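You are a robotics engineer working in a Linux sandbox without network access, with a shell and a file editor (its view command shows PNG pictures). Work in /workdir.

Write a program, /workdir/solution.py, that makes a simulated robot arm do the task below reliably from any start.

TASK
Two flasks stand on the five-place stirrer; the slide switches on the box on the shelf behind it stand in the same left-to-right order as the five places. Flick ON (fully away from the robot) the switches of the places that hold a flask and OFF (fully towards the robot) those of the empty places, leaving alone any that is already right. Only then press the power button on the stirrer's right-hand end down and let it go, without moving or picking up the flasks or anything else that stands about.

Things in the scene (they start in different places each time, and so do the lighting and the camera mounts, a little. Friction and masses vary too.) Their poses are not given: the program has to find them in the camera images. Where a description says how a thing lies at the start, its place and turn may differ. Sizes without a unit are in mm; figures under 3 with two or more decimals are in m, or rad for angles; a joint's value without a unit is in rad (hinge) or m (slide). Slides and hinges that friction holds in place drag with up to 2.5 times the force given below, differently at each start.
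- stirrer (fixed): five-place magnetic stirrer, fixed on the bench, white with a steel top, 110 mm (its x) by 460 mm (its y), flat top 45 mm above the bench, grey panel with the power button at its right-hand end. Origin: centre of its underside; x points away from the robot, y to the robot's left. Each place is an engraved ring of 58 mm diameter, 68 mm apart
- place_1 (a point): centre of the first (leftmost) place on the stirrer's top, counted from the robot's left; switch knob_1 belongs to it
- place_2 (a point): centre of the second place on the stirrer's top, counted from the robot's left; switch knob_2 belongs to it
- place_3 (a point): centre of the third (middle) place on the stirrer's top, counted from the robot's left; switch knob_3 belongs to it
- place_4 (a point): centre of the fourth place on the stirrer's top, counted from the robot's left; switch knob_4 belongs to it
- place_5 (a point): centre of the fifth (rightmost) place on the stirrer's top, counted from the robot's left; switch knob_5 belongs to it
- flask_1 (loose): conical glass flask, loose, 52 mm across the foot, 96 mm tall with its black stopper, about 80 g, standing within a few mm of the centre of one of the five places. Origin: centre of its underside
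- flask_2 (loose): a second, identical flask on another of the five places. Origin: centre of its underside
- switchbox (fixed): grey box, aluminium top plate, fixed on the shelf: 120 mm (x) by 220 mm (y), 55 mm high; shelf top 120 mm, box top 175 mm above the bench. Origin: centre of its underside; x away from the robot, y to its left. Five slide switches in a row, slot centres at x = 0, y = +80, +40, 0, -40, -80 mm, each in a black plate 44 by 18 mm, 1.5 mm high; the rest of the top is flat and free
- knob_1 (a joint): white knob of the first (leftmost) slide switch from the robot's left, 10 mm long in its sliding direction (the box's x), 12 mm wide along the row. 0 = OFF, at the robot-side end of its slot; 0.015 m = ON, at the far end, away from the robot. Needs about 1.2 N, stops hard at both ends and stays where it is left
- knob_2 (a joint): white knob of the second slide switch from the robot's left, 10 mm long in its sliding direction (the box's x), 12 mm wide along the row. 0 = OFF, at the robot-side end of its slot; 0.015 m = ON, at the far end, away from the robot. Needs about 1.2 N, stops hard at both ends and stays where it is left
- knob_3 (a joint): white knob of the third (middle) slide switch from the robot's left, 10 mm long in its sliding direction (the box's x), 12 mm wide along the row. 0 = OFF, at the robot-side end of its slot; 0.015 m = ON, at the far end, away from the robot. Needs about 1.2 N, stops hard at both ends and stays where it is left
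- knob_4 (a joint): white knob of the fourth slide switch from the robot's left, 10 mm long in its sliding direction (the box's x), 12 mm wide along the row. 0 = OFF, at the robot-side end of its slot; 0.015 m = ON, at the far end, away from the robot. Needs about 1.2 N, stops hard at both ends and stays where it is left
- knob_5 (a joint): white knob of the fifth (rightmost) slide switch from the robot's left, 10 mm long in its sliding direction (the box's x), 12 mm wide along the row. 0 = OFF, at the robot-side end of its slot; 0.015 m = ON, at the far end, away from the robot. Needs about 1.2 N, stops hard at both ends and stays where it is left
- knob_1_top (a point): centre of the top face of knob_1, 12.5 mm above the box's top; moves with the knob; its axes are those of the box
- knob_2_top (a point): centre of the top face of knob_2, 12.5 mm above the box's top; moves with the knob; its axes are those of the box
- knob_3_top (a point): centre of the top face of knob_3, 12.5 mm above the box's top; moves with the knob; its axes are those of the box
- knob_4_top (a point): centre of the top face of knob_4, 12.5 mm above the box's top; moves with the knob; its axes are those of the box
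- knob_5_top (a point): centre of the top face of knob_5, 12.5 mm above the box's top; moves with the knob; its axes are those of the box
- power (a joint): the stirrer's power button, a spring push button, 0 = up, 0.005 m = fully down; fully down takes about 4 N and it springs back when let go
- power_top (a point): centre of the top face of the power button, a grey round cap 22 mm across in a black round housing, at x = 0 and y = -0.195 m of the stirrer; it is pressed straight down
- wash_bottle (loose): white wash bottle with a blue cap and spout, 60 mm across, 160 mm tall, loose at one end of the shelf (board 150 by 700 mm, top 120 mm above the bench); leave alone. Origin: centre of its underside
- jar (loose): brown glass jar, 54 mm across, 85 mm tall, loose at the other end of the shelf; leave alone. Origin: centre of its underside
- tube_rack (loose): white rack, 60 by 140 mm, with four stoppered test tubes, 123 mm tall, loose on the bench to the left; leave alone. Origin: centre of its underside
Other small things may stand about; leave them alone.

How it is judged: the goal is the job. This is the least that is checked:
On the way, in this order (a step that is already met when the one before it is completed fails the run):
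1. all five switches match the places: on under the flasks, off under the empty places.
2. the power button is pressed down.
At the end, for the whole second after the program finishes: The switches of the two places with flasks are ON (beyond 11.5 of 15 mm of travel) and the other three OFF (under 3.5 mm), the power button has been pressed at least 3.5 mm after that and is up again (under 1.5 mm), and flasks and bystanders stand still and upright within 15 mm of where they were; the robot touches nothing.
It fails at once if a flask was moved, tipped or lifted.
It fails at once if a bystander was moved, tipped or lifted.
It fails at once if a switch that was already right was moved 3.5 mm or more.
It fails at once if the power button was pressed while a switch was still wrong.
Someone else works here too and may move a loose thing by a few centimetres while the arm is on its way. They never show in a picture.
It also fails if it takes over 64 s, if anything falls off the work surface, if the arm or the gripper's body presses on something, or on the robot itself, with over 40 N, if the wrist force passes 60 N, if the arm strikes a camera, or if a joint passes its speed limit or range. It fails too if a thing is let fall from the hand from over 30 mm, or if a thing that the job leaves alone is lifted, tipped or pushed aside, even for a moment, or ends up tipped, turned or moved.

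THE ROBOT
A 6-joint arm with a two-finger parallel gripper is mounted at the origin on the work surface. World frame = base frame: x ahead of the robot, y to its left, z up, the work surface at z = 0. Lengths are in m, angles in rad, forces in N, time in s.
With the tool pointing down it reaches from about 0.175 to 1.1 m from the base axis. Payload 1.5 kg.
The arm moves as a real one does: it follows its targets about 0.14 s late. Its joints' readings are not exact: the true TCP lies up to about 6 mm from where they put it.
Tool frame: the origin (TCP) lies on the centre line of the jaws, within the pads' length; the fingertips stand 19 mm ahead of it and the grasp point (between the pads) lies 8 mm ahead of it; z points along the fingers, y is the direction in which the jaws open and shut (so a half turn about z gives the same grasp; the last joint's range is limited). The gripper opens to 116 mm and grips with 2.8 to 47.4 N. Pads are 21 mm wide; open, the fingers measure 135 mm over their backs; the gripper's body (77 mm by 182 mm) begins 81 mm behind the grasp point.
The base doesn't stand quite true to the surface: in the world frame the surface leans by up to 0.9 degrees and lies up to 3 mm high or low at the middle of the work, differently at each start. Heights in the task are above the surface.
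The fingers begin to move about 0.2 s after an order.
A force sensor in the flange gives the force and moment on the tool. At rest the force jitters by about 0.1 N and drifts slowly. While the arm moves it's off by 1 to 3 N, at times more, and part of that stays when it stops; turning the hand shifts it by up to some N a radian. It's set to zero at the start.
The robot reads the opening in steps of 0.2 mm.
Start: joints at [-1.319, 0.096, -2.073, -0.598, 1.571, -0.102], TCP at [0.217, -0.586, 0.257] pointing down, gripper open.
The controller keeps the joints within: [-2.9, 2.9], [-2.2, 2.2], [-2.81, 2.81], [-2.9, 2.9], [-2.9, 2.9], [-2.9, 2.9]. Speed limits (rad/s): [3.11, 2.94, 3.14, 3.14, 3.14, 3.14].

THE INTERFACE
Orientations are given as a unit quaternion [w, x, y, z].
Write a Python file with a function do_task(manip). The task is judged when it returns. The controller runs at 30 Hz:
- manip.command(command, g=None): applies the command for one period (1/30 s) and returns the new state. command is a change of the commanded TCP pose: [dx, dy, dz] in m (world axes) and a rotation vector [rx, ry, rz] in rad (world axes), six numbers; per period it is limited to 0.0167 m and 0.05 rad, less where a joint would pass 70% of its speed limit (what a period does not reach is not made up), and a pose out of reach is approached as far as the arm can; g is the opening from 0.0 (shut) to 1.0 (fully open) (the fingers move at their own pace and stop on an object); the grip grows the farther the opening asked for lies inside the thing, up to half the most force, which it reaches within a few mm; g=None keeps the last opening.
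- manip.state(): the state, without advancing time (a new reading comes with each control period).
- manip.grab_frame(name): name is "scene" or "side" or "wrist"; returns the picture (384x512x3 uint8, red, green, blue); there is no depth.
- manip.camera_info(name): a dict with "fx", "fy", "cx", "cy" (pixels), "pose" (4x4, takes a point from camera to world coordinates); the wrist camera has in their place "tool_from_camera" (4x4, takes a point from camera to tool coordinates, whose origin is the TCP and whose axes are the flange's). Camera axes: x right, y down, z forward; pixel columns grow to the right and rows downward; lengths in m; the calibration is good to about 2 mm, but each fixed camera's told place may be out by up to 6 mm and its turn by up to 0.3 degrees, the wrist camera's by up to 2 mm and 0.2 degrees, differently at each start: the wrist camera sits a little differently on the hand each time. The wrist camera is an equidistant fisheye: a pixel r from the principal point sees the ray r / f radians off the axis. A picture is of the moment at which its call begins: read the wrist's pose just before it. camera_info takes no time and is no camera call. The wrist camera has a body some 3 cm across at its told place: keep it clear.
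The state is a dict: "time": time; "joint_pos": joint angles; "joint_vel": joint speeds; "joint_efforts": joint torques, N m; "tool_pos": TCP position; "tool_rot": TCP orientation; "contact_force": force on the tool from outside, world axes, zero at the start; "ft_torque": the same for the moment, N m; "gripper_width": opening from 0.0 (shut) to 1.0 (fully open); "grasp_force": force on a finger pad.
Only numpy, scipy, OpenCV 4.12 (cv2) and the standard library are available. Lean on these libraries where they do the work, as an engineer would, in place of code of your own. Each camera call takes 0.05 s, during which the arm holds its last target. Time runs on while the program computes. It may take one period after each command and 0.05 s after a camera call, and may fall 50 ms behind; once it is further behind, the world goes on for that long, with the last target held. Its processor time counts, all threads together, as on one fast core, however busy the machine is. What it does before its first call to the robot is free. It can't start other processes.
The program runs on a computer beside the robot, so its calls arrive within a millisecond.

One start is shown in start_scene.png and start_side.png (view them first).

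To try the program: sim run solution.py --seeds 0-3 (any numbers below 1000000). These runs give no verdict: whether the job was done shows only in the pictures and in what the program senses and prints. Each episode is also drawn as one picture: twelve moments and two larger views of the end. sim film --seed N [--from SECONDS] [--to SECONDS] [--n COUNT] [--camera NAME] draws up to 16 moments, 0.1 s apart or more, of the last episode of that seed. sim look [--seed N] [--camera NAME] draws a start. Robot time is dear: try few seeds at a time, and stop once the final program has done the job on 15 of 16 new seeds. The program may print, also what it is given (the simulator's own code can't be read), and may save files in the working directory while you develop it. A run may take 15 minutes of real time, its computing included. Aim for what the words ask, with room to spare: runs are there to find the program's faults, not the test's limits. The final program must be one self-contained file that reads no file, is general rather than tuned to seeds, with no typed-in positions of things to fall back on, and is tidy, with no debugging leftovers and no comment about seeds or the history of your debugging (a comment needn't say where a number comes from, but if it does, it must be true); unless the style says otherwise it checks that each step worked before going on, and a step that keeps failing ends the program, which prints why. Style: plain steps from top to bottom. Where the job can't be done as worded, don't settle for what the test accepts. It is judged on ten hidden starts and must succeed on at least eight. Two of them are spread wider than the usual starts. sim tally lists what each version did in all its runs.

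View /workdir/start_scene.png

View /workdir/start_side.png

```bash
cd /workdir; ls -la; sim --help; sim run --help; sim look --help; sim film --help; nproc; python3 -c "import cv2,scipy,sys;print(cv2.__version__,scipy.__version__,sys.version)"
```

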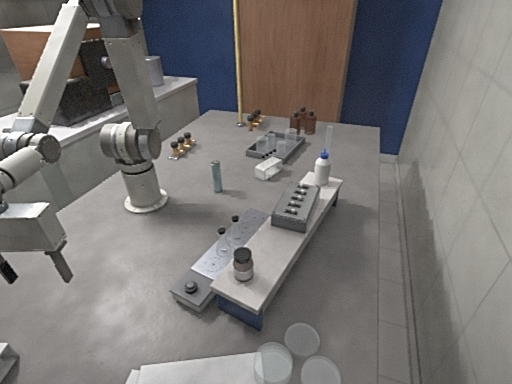

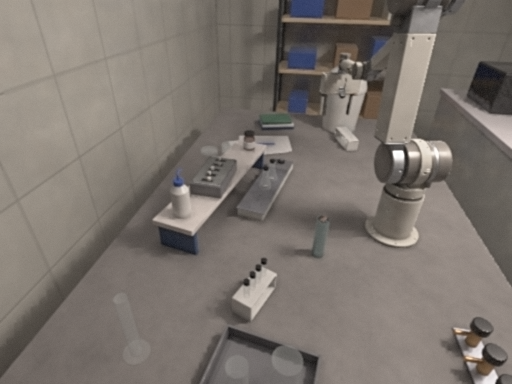

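```text
total 520
drwxr-xr-x  3 agent agent   4096 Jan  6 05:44 .
drwxr-xr-x 23 root  root    4096 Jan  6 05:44 ..
drwxr-xr-x  2 agent agent   4096 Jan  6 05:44 pics
-rw-r--r--  1 agent agent 276622 Jan  1  1970 start_scene.png
-rw-r--r--  1 agent agent 241296 Jan  1  1970 start_side.png
usage: sim [-h] {run,look,film,tally} ...

positional arguments:
  {run,look,film,tally}

options:
  -h, --help            show this help message and exit
usage: sim run [-h] [--seeds SEEDS] [--film] program

positional arguments:
  program

options:
  -h, --help     show this help message and exit
  --seeds SEEDS
  --film
usage: sim look [-h] [--seed SEED] [--camera CAMERA]

options:
  -h, --help       show this help message and exit
  --seed SEED
  --camera CAMERA
usage: sim film [-h] [--seed SEED] [--from START] [--to STOP] [--n N]
                [--camera CAMERA]

options:
  -h, --help       show this help message and exit
  --seed SEED
  --from START
  --to STOP
  --n N
  --camera CAMERA
4
4.12.0 1.16.1 3.13.15 (main, Aug  5 2026, 12:25:43) [GCC 15.3.0]
```

```bash
cd /workdir; sim look --seed 1 --camera wrist; sim look --seed 2; ls pics
cat > probe0.py <<'E'
import numpy as np, cv2, pickle, os
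def do_task(m):
    np.set_printoptions(precision=4,suppress=True)
    s=m.state(); print(s)
    d={'s':s}
    for n in ('scene','side','wrist'):
        d[n]=(m.grab_frame(n),m.camera_info(n)); print(n,d[n][1])
    os.makedirs('d0',exist_ok=True)
    pickle.dump(d,open('d0/%d.pkl'%len(os.listdir('d0')),'wb'))
E
sim run probe0.py --seeds 0-1; ls d0
```

```text
picture: /workdir/pics/look_1.png
picture: /workdir/pics/look_2.png
look_1.png
look_2.png
seed 0: ran (1.45 s)
  peaks (forces smoothed over 0.04 s; joint_speed as a share of its limit): {'wrist_N': 0.02, 'joint_speed': 0.0}
  printed:
    {'time': 0.0, 'joint_pos': array([-1.3195,  0.096 , -2.0738, -0.5975,  1.5708, -0.1025]), 'joint_vel': array([ 0.0009, -0.0005, -0.0017, -0.0005, -0.0015,  0.0001]), 'joint_efforts': array([ -0.0909, -20.3782,  20.7814,  -2.3698,  -0.0021,   0.0024]), 'tool_pos': array([ 0.2164, -0.5859,  0.2567]), 'tool_rot': array([-0.0005,  0.8205, -0.5716, -0.0006]), 'contact_force': array([0., 0., 0.]), 'ft_torque': array([-0.0001, -0.0009,  0.0005]), 'grasp_force': 0.0, 'gripper_width': 0.9992932253059819}
    scene {'fx': 289.49672234704116, 'fy': 289.49672234704116, 'cx': 255.09453327053353, 'cy': 192.74073652187062, 'pose': array([[ 0.9472,  0.1827, -0.2636,  0.8226],
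           [ 0.3207, -0.526 ,  0.7877, -0.8744],
           [ 0.0053, -0.8306, -0.5568,  0.7612],
           [ 0.    ,  0.    ,  0.    ,  1.    ]])}
    side {'fx': 317.24071594205776, 'fy': 317.24071594205776, 'cx': 247.22744916715004, 'cy': 190.40309840326765, 'pose': array([[-0.9841, -0.0936,  0.1513,  0.3578],
           [-0.1778,  0.541 , -0.822 ,  0.9784],
           [-0.0049, -0.8358, -0.549 ,  0.7658],
           [ 0.    ,  0.    ,  0.    ,  1.    ]])}
    wrist {'fx': 321.8372597924306, 'fy': 321.8372597924306, 'cx': 257.5483982006627, 'cy': 190.63607985722635, 'tool_from_camera': array([[ 0.0007, -0.9704, -0.2417,  0.0714],
           [ 1.    ,  0.0007,  0.0002, -0.0168],
           [-0.    , -0.2417,  0.9704, -0.16  ],
           [ 0.    ,  0.    ,  0.    ,  1.    ]])}
seed 1: ran (1.45 s)
  peaks (forces smoothed over 0.04 s; joint_speed as a share of its limit): {'wrist_N': 0.02, 'joint_speed': 0.0}
  printed:
    {'time': 0.0, 'joint_pos': array([-1.3195,  0.096 , -2.0738, -0.5975,  1.5708, -0.1025]), 'joint_vel': array([-0.0003,  0.0004, -0.0014, -0.0006,  0.0017,  0.0012]), 'joint_efforts': array([  0.2491, -20.5712,  16.311 ,  -2.364 ,   0.0174,   0.0058]), 'tool_pos': array([ 0.2164, -0.5859,  0.2567]), 'tool_rot': array([-0.0005,  0.8205, -0.5716, -0.0006]), 'contact_force': array([0., 0., 0.]), 'ft_torque': array([0.0102, 0.0068, 0.0038]), 'grasp_force': 0.0, 'gripper_width': 0.9992932253059819}
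    scene {'fx': 289.49672234704116, 'fy': 289.49672234704116, 'cx': 255.09453327053353, 'cy': 192.74073652187062, 'pose': array([[ 0.9602,  0.1397, -0.2417,  0.8161],
           [ 0.2777, -0.5657,  0.7764, -0.8466],
           [-0.0283, -0.8127, -0.582 ,  0.7637],
           [ 0.    ,  0.    ,  0.    ,  1.    ]])}
    side {'fx': 317.24071594205776, 'fy': 317.24071594205776, 'cx': 247.22744916715004, 'cy': 190.40309840326765, 'pose': array([[-0.9892, -0.0874,  0.118 ,  0.3834],
           [-0.1464,  0.5292, -0.8358,  0.9828],
           [ 0.0106, -0.844 , -0.5363,  0.752 ],
           [ 0.    ,  0.    ,  0.    ,  1.    ]])}
    wrist {'fx': 321.8372597924306, 'fy': 321.8372597924306, 'cx': 257.5483982006627, 'cy': 190.63607985722635, 'tool_from_camera': array([[ 0.0007, -0.9704, -0.2417,  0.0714],
           [ 1.    ,  0.0007,  0.0002, -0.0168],
           [-0.    , -0.2417,  0.9704, -0.16  ],
           [ 0.    ,  0.    ,  0.    ,  1.    ]])}
2 run
0.pkl
1.pkl
```

View /workdir/pics/look_1.png

View /workdir/pics/look_2.png

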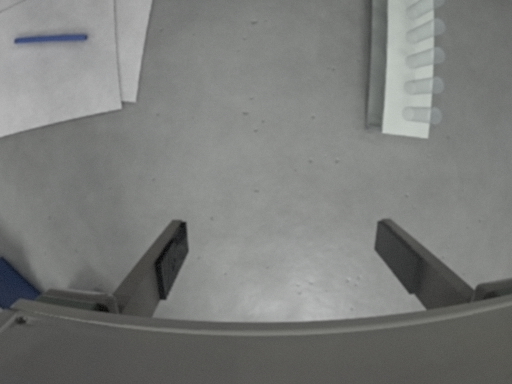

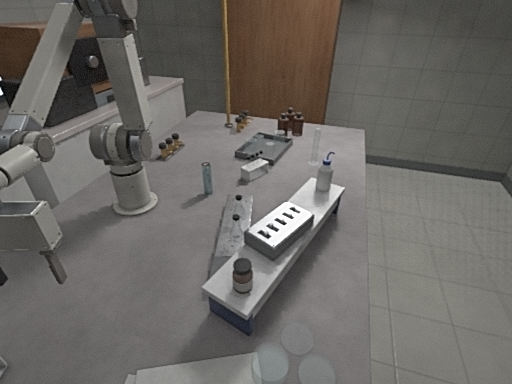

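```bash
cd /workdir; for s in 3 4 5 6 7 8; do sim look --seed $s --camera scene >/dev/null; cp pics/look_$s.png pics/sc_$s.png; sim look --seed $s --camera side > /dev/null; cp pics/look_$s.png pics/si_$s.png; done
python3 -c "
import cv2,numpy as np,pickle
for p in ('sc','si'):
  im=[cv2.imread(f'pics/{p}_{s}.png') for s in range(3,9)]
  cv2.imwrite(f'pics/m_{p}.png',np.vstack([np.hstack(im[:3]),np.hstack(im[3:])]))
d=pickle.load(open('d0/0.pkl','rb'))
out=[]
for k in (0,1):
  d=pickle.load(open(f'd0/{k}.pkl','rb'))
  row=[]
  for n,z in (('scene',.175),('side',.175),('scene',.045),('side',.045)):
    im,c=d[n]
    X,Y=np.meshgrid(np.arange(.2,.9,.002),np.arange(.5,-.5,-.002))
    P=np.stack([X,Y,X*0+z],-1); T=c['pose']; q=(P-T[:3,3])@T[:3,:3]
    row.append(cv2.remap(im[...,::-1],(c['fx']*q[...,0]/q[...,2]+c['cx']).astype('f4'),(c['fy']*q[...,1]/q[...,2]+c['cy']).astype('f4'),cv2.INTER_CUBIC))
  out.append(np.hstack(row))
cv2.imwrite('pics/o.png',np.vstack(out))
"
```

View /workdir/pics/m_sc.png

View /workdir/pics/m_si.png

View /workdir/pics/o.png

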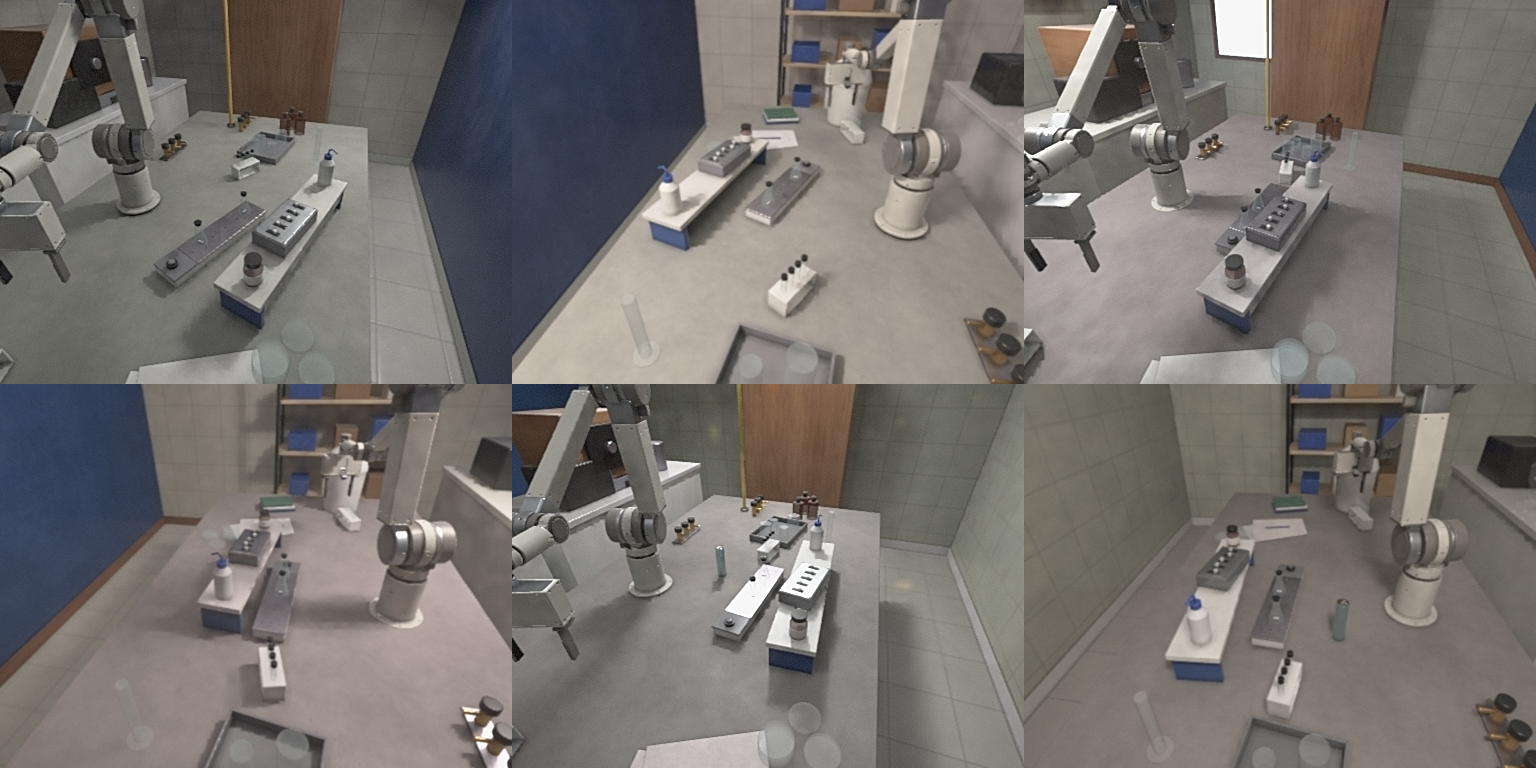

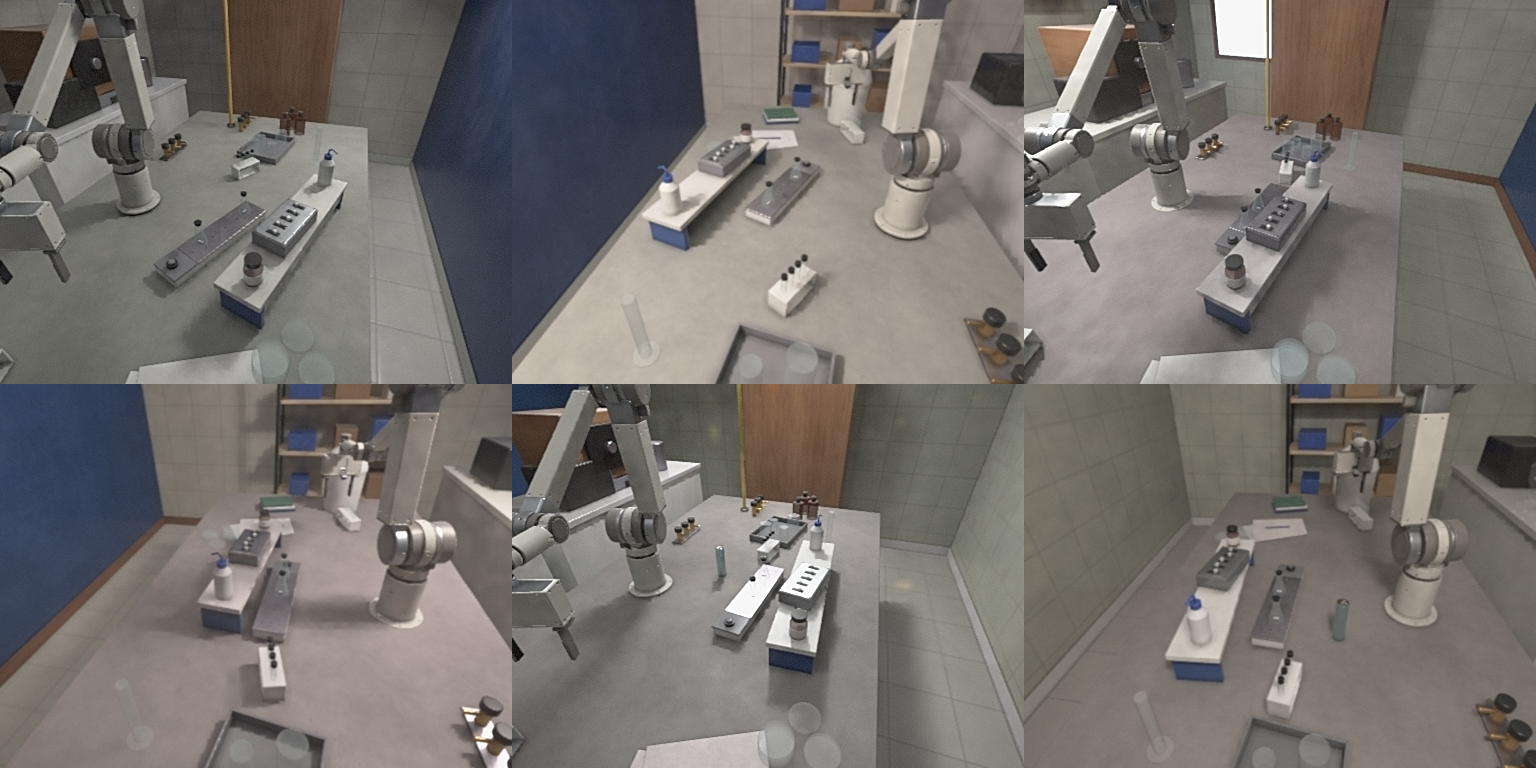

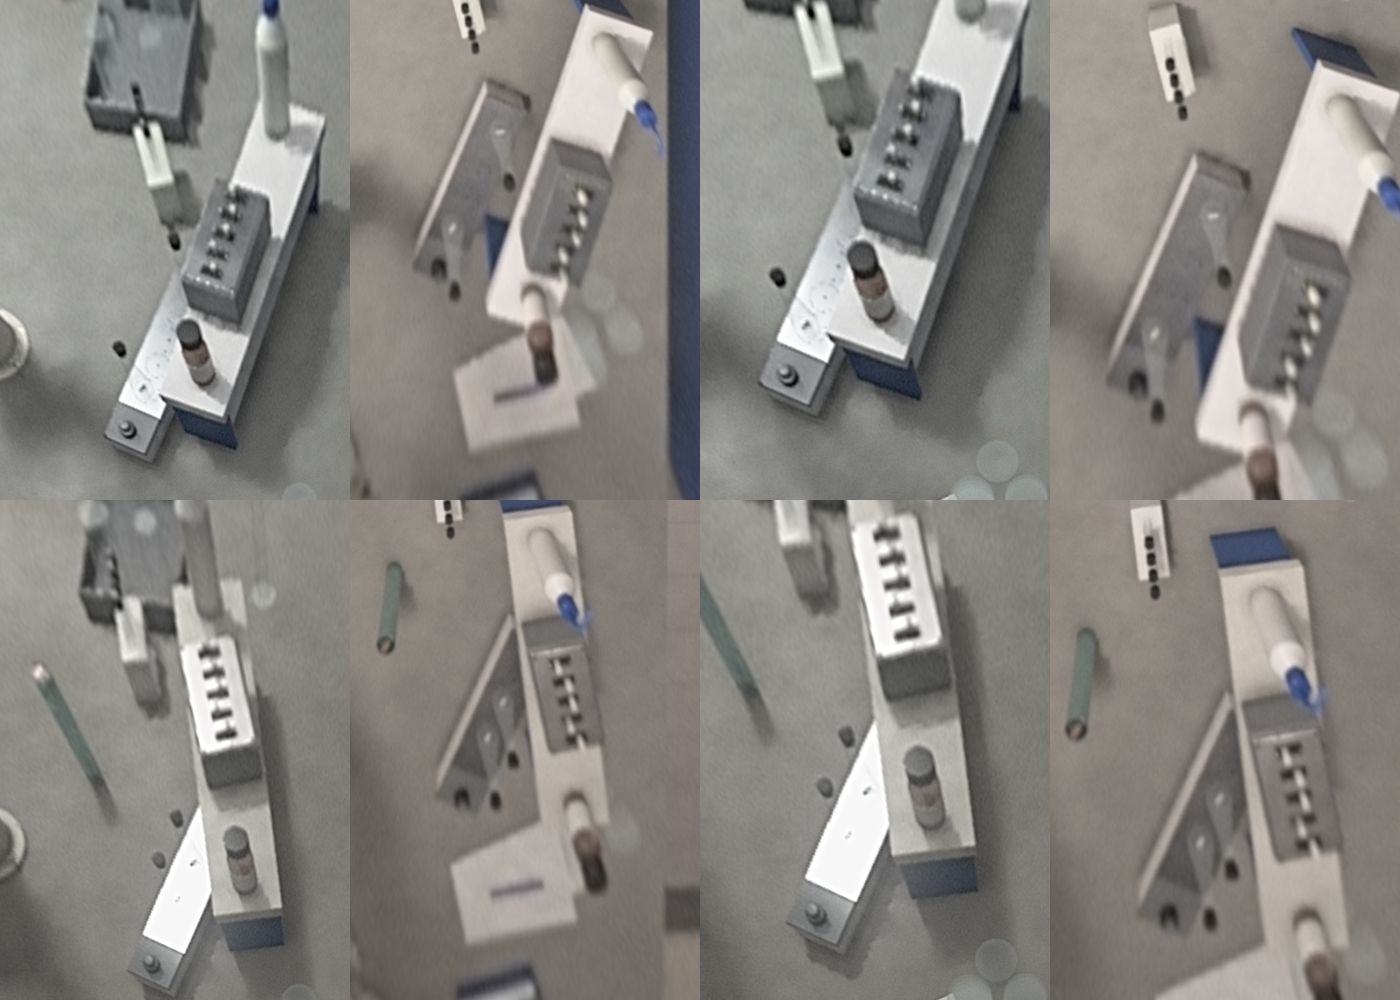

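```bash
cd /workdir; cat > probe1.py <<'E'
import numpy as np, cv2, pickle, os
from scipy.spatial.transform import Rotation as R
def pose(s):
    q=s['tool_rot']; return np.array(s['tool_pos']),R.from_quat([q[1],q[2],q[3],q[0]])
def down(yaw): return R.from_euler('z',yaw)*R.from_euler('x',np.pi)
def move(m,p,r,g=None,v=.35):
    p0,r0=pose(m.state()); d=np.array(p)-p0; w=(r*r0.inv()).as_rotvec()
    n=int(max(np.linalg.norm(d)/v,np.linalg.norm(w)/1.0,.3)*30*1.3)+1
    t=np.linspace(0,1,n+1); u=np.diff(3*t*t-2*t**3)
    for k in u: m.command(np.r_[d*k,w*k],g)
    for i in range(12): s=m.command(np.zeros(6),g)
    p1,r1=pose(s); print(round(s['time'],2),p1-p,(r*r1.inv()).as_rotvec(),s['contact_force'],s['joint_pos'])
def do_task(m):
    np.set_printoptions(precision=4,suppress=True)
    d={}
    for n in ('scene','side'): d[n]=(m.grab_frame(n),m.camera_info(n))
    d['w']=[]
    def snap():
        s=m.state(); d['w'].append((m.grab_frame('wrist'),m.camera_info('wrist'),s))
    move(m,[.5,-.12,.40],down(0)); snap()
    move(m,[.5,.05,.40],down(0)); snap()
    move(m,[.62,0,.34],down(0),0); snap()
    os.makedirs('d1',exist_ok=True)
    pickle.dump(d,open('d1/%d.pkl'%len(os.listdir('d1')),'wb'))
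E
sim run probe1.py --seeds 0-3; python3 -c "
import cv2,numpy as np,pickle
cv2.imwrite('pics/o.png',np.vstack([np.hstack([w[0] for w in pickle.load(open(f'd1/{k}.pkl','rb'))['w']]) for k in range(4)])[...,::-1])"; sim look --seed 4 --camera scene;  sim look --seed 4 --camera side; ls pics
```

View /workdir/pics/o.png

```text
seed 0: ran (6.05 s)
  peaks (forces smoothed over 0.04 s; joint_speed as a share of its limit): {'wrist_N': 1.57, 'joint_speed': 0.29}
  printed:
    2.6 [-0.0006 -0.0008  0.0003] [0.0004 0.001  0.001 ] [-6.4426 -2.7517 -0.2246] [-0.3621 -0.2977 -2.1069 -0.2394  1.5708 -0.3611]
    3.72 [0.0012 0.0002 0.002 ] [-0.0004  0.0019 -0.0012] [-6.3413 -2.6295 -0.2668] [-0.0277 -0.3236 -2.1218 -0.2294  1.5712 -0.0288]
    4.7 [-0.002   0.0018 -0.0028] [-0.0009 -0.0043 -0.0015] [-6.6323 -2.553   0.0008] [-0.1008 -0.0095 -1.9963 -0.4116  1.5712 -0.1023]
seed 1: ran (6.05 s)
  peaks (forces smoothed over 0.04 s; joint_speed as a share of its limit): {'wrist_N': 1.56, 'joint_speed': 0.29}
  printed:
    2.6 [-0.0006 -0.0008  0.0003] [0.0003 0.0009 0.0011] [ 1.14    4.464  -0.4643] [-0.3621 -0.2977 -2.107  -0.2394  1.5708 -0.361 ]
    3.72 [0.0012 0.0001 0.002 ] [-0.0004  0.002  -0.0011] [ 1.5187  4.265  -0.1708] [-0.0277 -0.3236 -2.1218 -0.2294  1.5712 -0.0288]
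    4.7 [-0.002   0.0018 -0.0028] [-0.0009 -0.0043 -0.0015] [ 1.1738  4.1785 -0.2466] [-0.1008 -0.0095 -1.9963 -0.4116  1.5712 -0.1023]
seed 2: ran (6.05 s)
  peaks (forces smoothed over 0.04 s; joint_speed as a share of its limit): {'wrist_N': 1.58, 'joint_speed': 0.29}
  printed:
    2.6 [-0.0006 -0.0008  0.0002] [0.0003 0.0009 0.0011] [-0.3801  1.2351 -0.0994] [-0.3621 -0.2978 -2.107  -0.2394  1.5708 -0.3611]
    3.72 [0.0013 0.0001 0.002 ] [-0.0003  0.002  -0.0011] [-0.355   0.884   0.2259] [-0.0277 -0.3236 -2.1218 -0.2294  1.5712 -0.0288]
    4.7 [-0.002   0.0018 -0.0027] [-0.0008 -0.0043 -0.0015] [-0.3641  1.2526  0.2715] [-0.1008 -0.0095 -1.9963 -0.4116  1.5712 -0.1023]
seed 3: ran (6.05 s)
  peaks (forces smoothed over 0.04 s; joint_speed as a share of its limit): {'wrist_N': 1.57, 'joint_speed': 0.29}
  printed:
    2.6 [-0.0006 -0.0008  0.0002] [0.0003 0.0009 0.0011] [-1.6343 -0.1404 -0.7281] [-0.3621 -0.2977 -2.107  -0.2394  1.5708 -0.3611]
    3.72 [0.0013 0.0001 0.002 ] [-0.0003  0.002  -0.0012] [-1.4705 -0.1701 -0.1476] [-0.0277 -0.3235 -2.1217 -0.2294  1.5712 -0.0288]
    4.7 [-0.002   0.0018 -0.0027] [-0.0008 -0.0043 -0.0015] [-1.5438  0.5261  0.1085] [-0.1008 -0.0095 -1.9963 -0.4116  1.5712 -0.1023]
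seed 0 drawn, picture: /workdir/pics/film_6_0.png
seed 1 drawn, picture: /workdir/pics/film_6_1.png
seed 2 drawn, picture: /workdir/pics/film_6_2.png
seed 3 drawn, picture: /workdir/pics/film_6_3.png
4 run
picture: /workdir/pics/look_15.png
picture: /workdir/pics/look_16.png
film_6_0.png
film_6_1.png
film_6_2.png
film_6_3.png
look_1.png
look_10.png
look_11.png
look_12.png
look_13.png
look_14.png
look_15.png
look_16.png
look_2.png
look_3.png
look_4.png
look_5.png
look_6.png
look_7.png
look_8.png
look_9.png
m_sc.png
m_si.png
o.png
sc_3.png
sc_4.png
sc_5.png
sc_6.png
sc_7.png
sc_8.png
si_3.png
si_4.png
si_5.png
si_6.png
si_7.png
si_8.png
```

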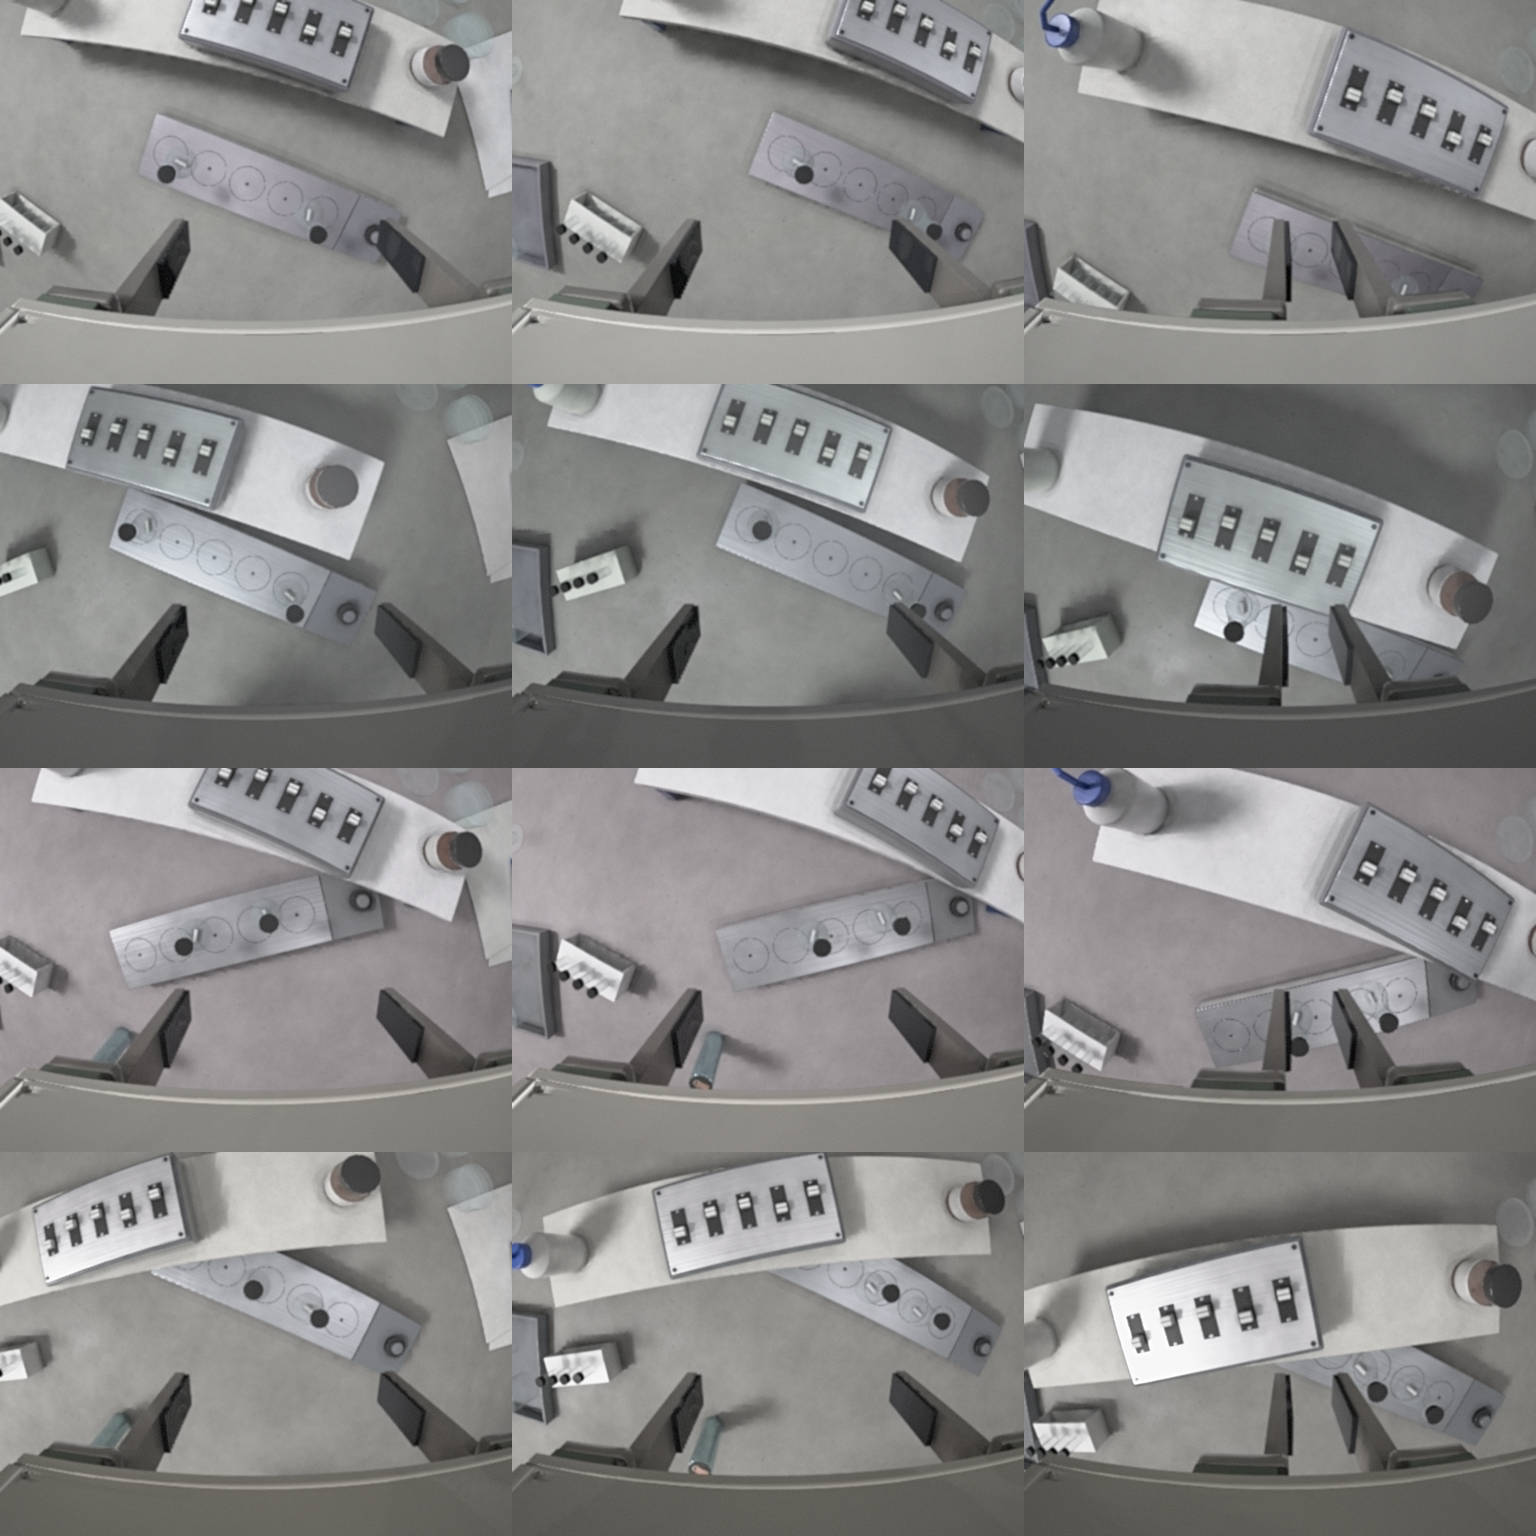

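```bash
cd /workdir; cat > u.py <<'E'
import cv2,numpy as np,pickle
from scipy.spatial.transform import Rotation as R
def cam(w):
    im,c,s=w; q=s['tool_rot']; T=np.eye(4); T[:3,:3]=R.from_quat([q[1],q[2],q[3],q[0]]).as_matrix(); T[:3,3]=s['tool_pos']
    return T@c['tool_from_camera']
def proj(w,P):
    c=w[1];T=cam(w); q=(P-T[:3,3])@T[:3,:3]; r=np.hypot(q[...,0],q[...,1])+1e-12; th=np.arctan2(r,q[...,2])
    return (c['fx']*th*q[...,0]/r+c['cx']).astype('f4'),(c['fy']*th*q[...,1]/r+c['cy']).astype('f4')
def ortho(w,z,x0,x1,y0,y1,res):
    Y,X=np.meshgrid(np.arange(y1,y0,-res),np.arange(x1,x0,-res))
    return cv2.remap(w[0][...,::-1],*proj(w,np.stack([X,Y,X*0+z],-1)),cv2.INTER_CUBIC)
E
python3 -c "
from u import *
o=[]
for k in range(4):
  w=pickle.load(open(f'd1/{k}.pkl','rb'))['w']
  o.append(np.hstack([ortho(w[0],.045,.3,.7,-.4,.3,.001),ortho(w[2],.1765,.5,.9,-.4,.4,.001)]))
cv2.imwrite('pics/o.png',np.vstack(o))"; sim film --seed 2 --from 4.5 --to 6 --n 2 --camera scene
```

View /workdir/pics/o.png

View /workdir/pics/film_6_2.png

```text
picture: /workdir/pics/part_0_2.png
```

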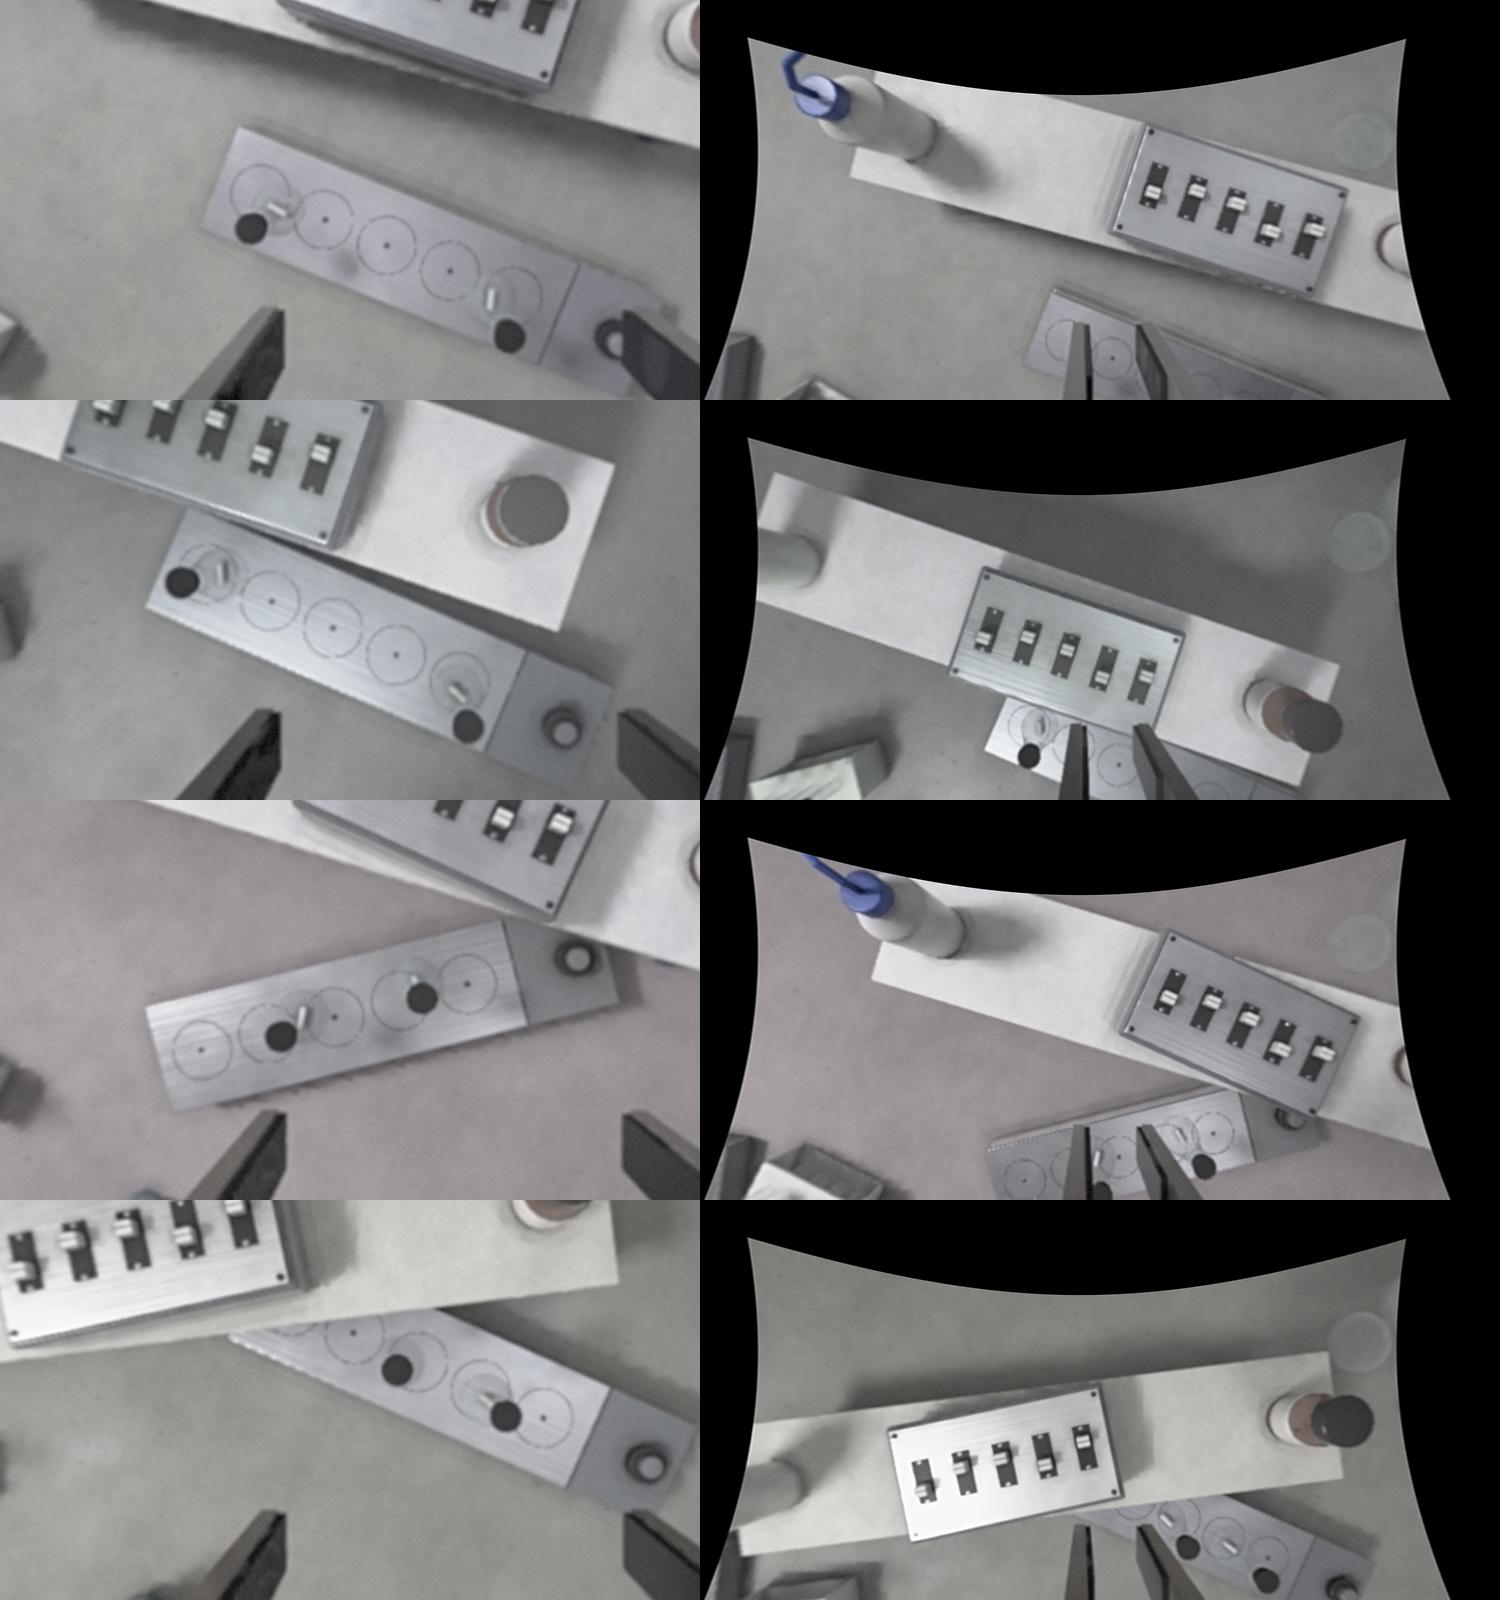

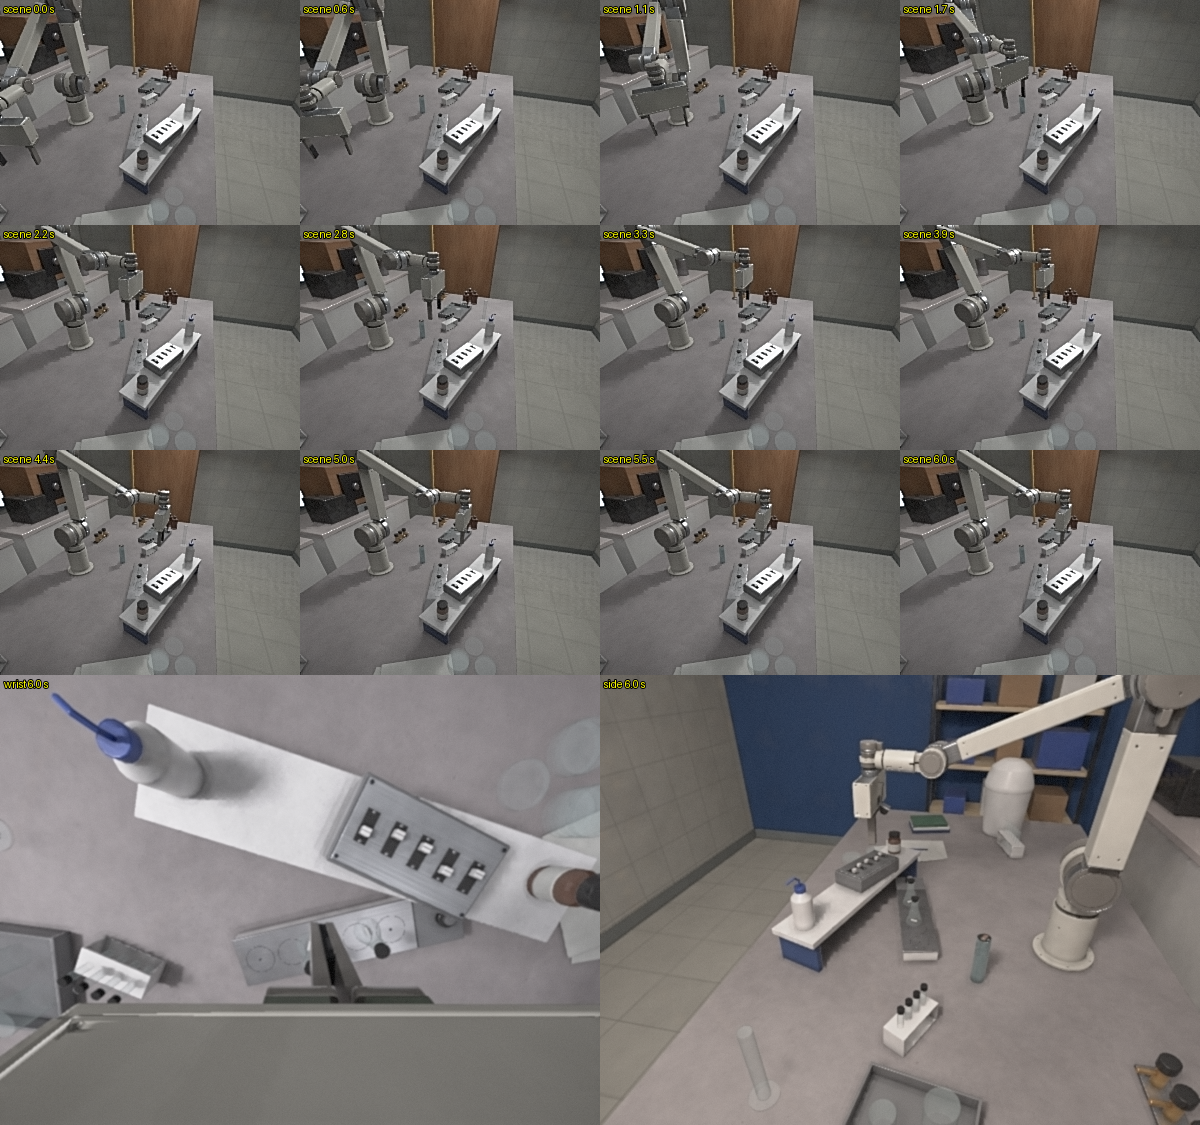

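```bash
cd /workdir; cat > t.py <<'E'
from u import *
def fx(im,c,z,x0,x1,y0,y1,res):
    Y,X=np.meshgrid(np.arange(y1,y0,-res),np.arange(x1,x0,-res))
    P=np.stack([X,Y,X*0+z],-1); T=c['pose']; q=(P-T[:3,3])@T[:3,:3]
    return cv2.remap(im[...,::-1],(c['fx']*q[...,0]/q[...,2]+c['cx']).astype('f4'),(c['fy']*q[...,1]/q[...,2]+c['cy']).astype('f4'),cv2.INTER_CUBIC)
o=[]
for k in range(4):
  d=pickle.load(open(f'd1/{k}.pkl','rb'));w=d['w']
  a=(.135,.35,.65,-.25,.25,.00125)
  row=[fx(*d['scene'],*a),fx(*d['side'],*a),ortho(w[0],*a),ortho(w[1],*a)]
  for r in row:
    r[::40,:]=r[::40,:]//2+np.uint8([0,100,0]); r[:,::40]=r[:,::40]//2+np.uint8([0,100,0])
  o.append(np.hstack(row))
cv2.imwrite('pics/o.png',np.vstack(o))
E
python3 t.py; sim film --seed 2 --from 0 --to 3 --n 6 --camera side
```

View /workdir/pics/o.png

```text
picture: /workdir/pics/part_1_2.png
```

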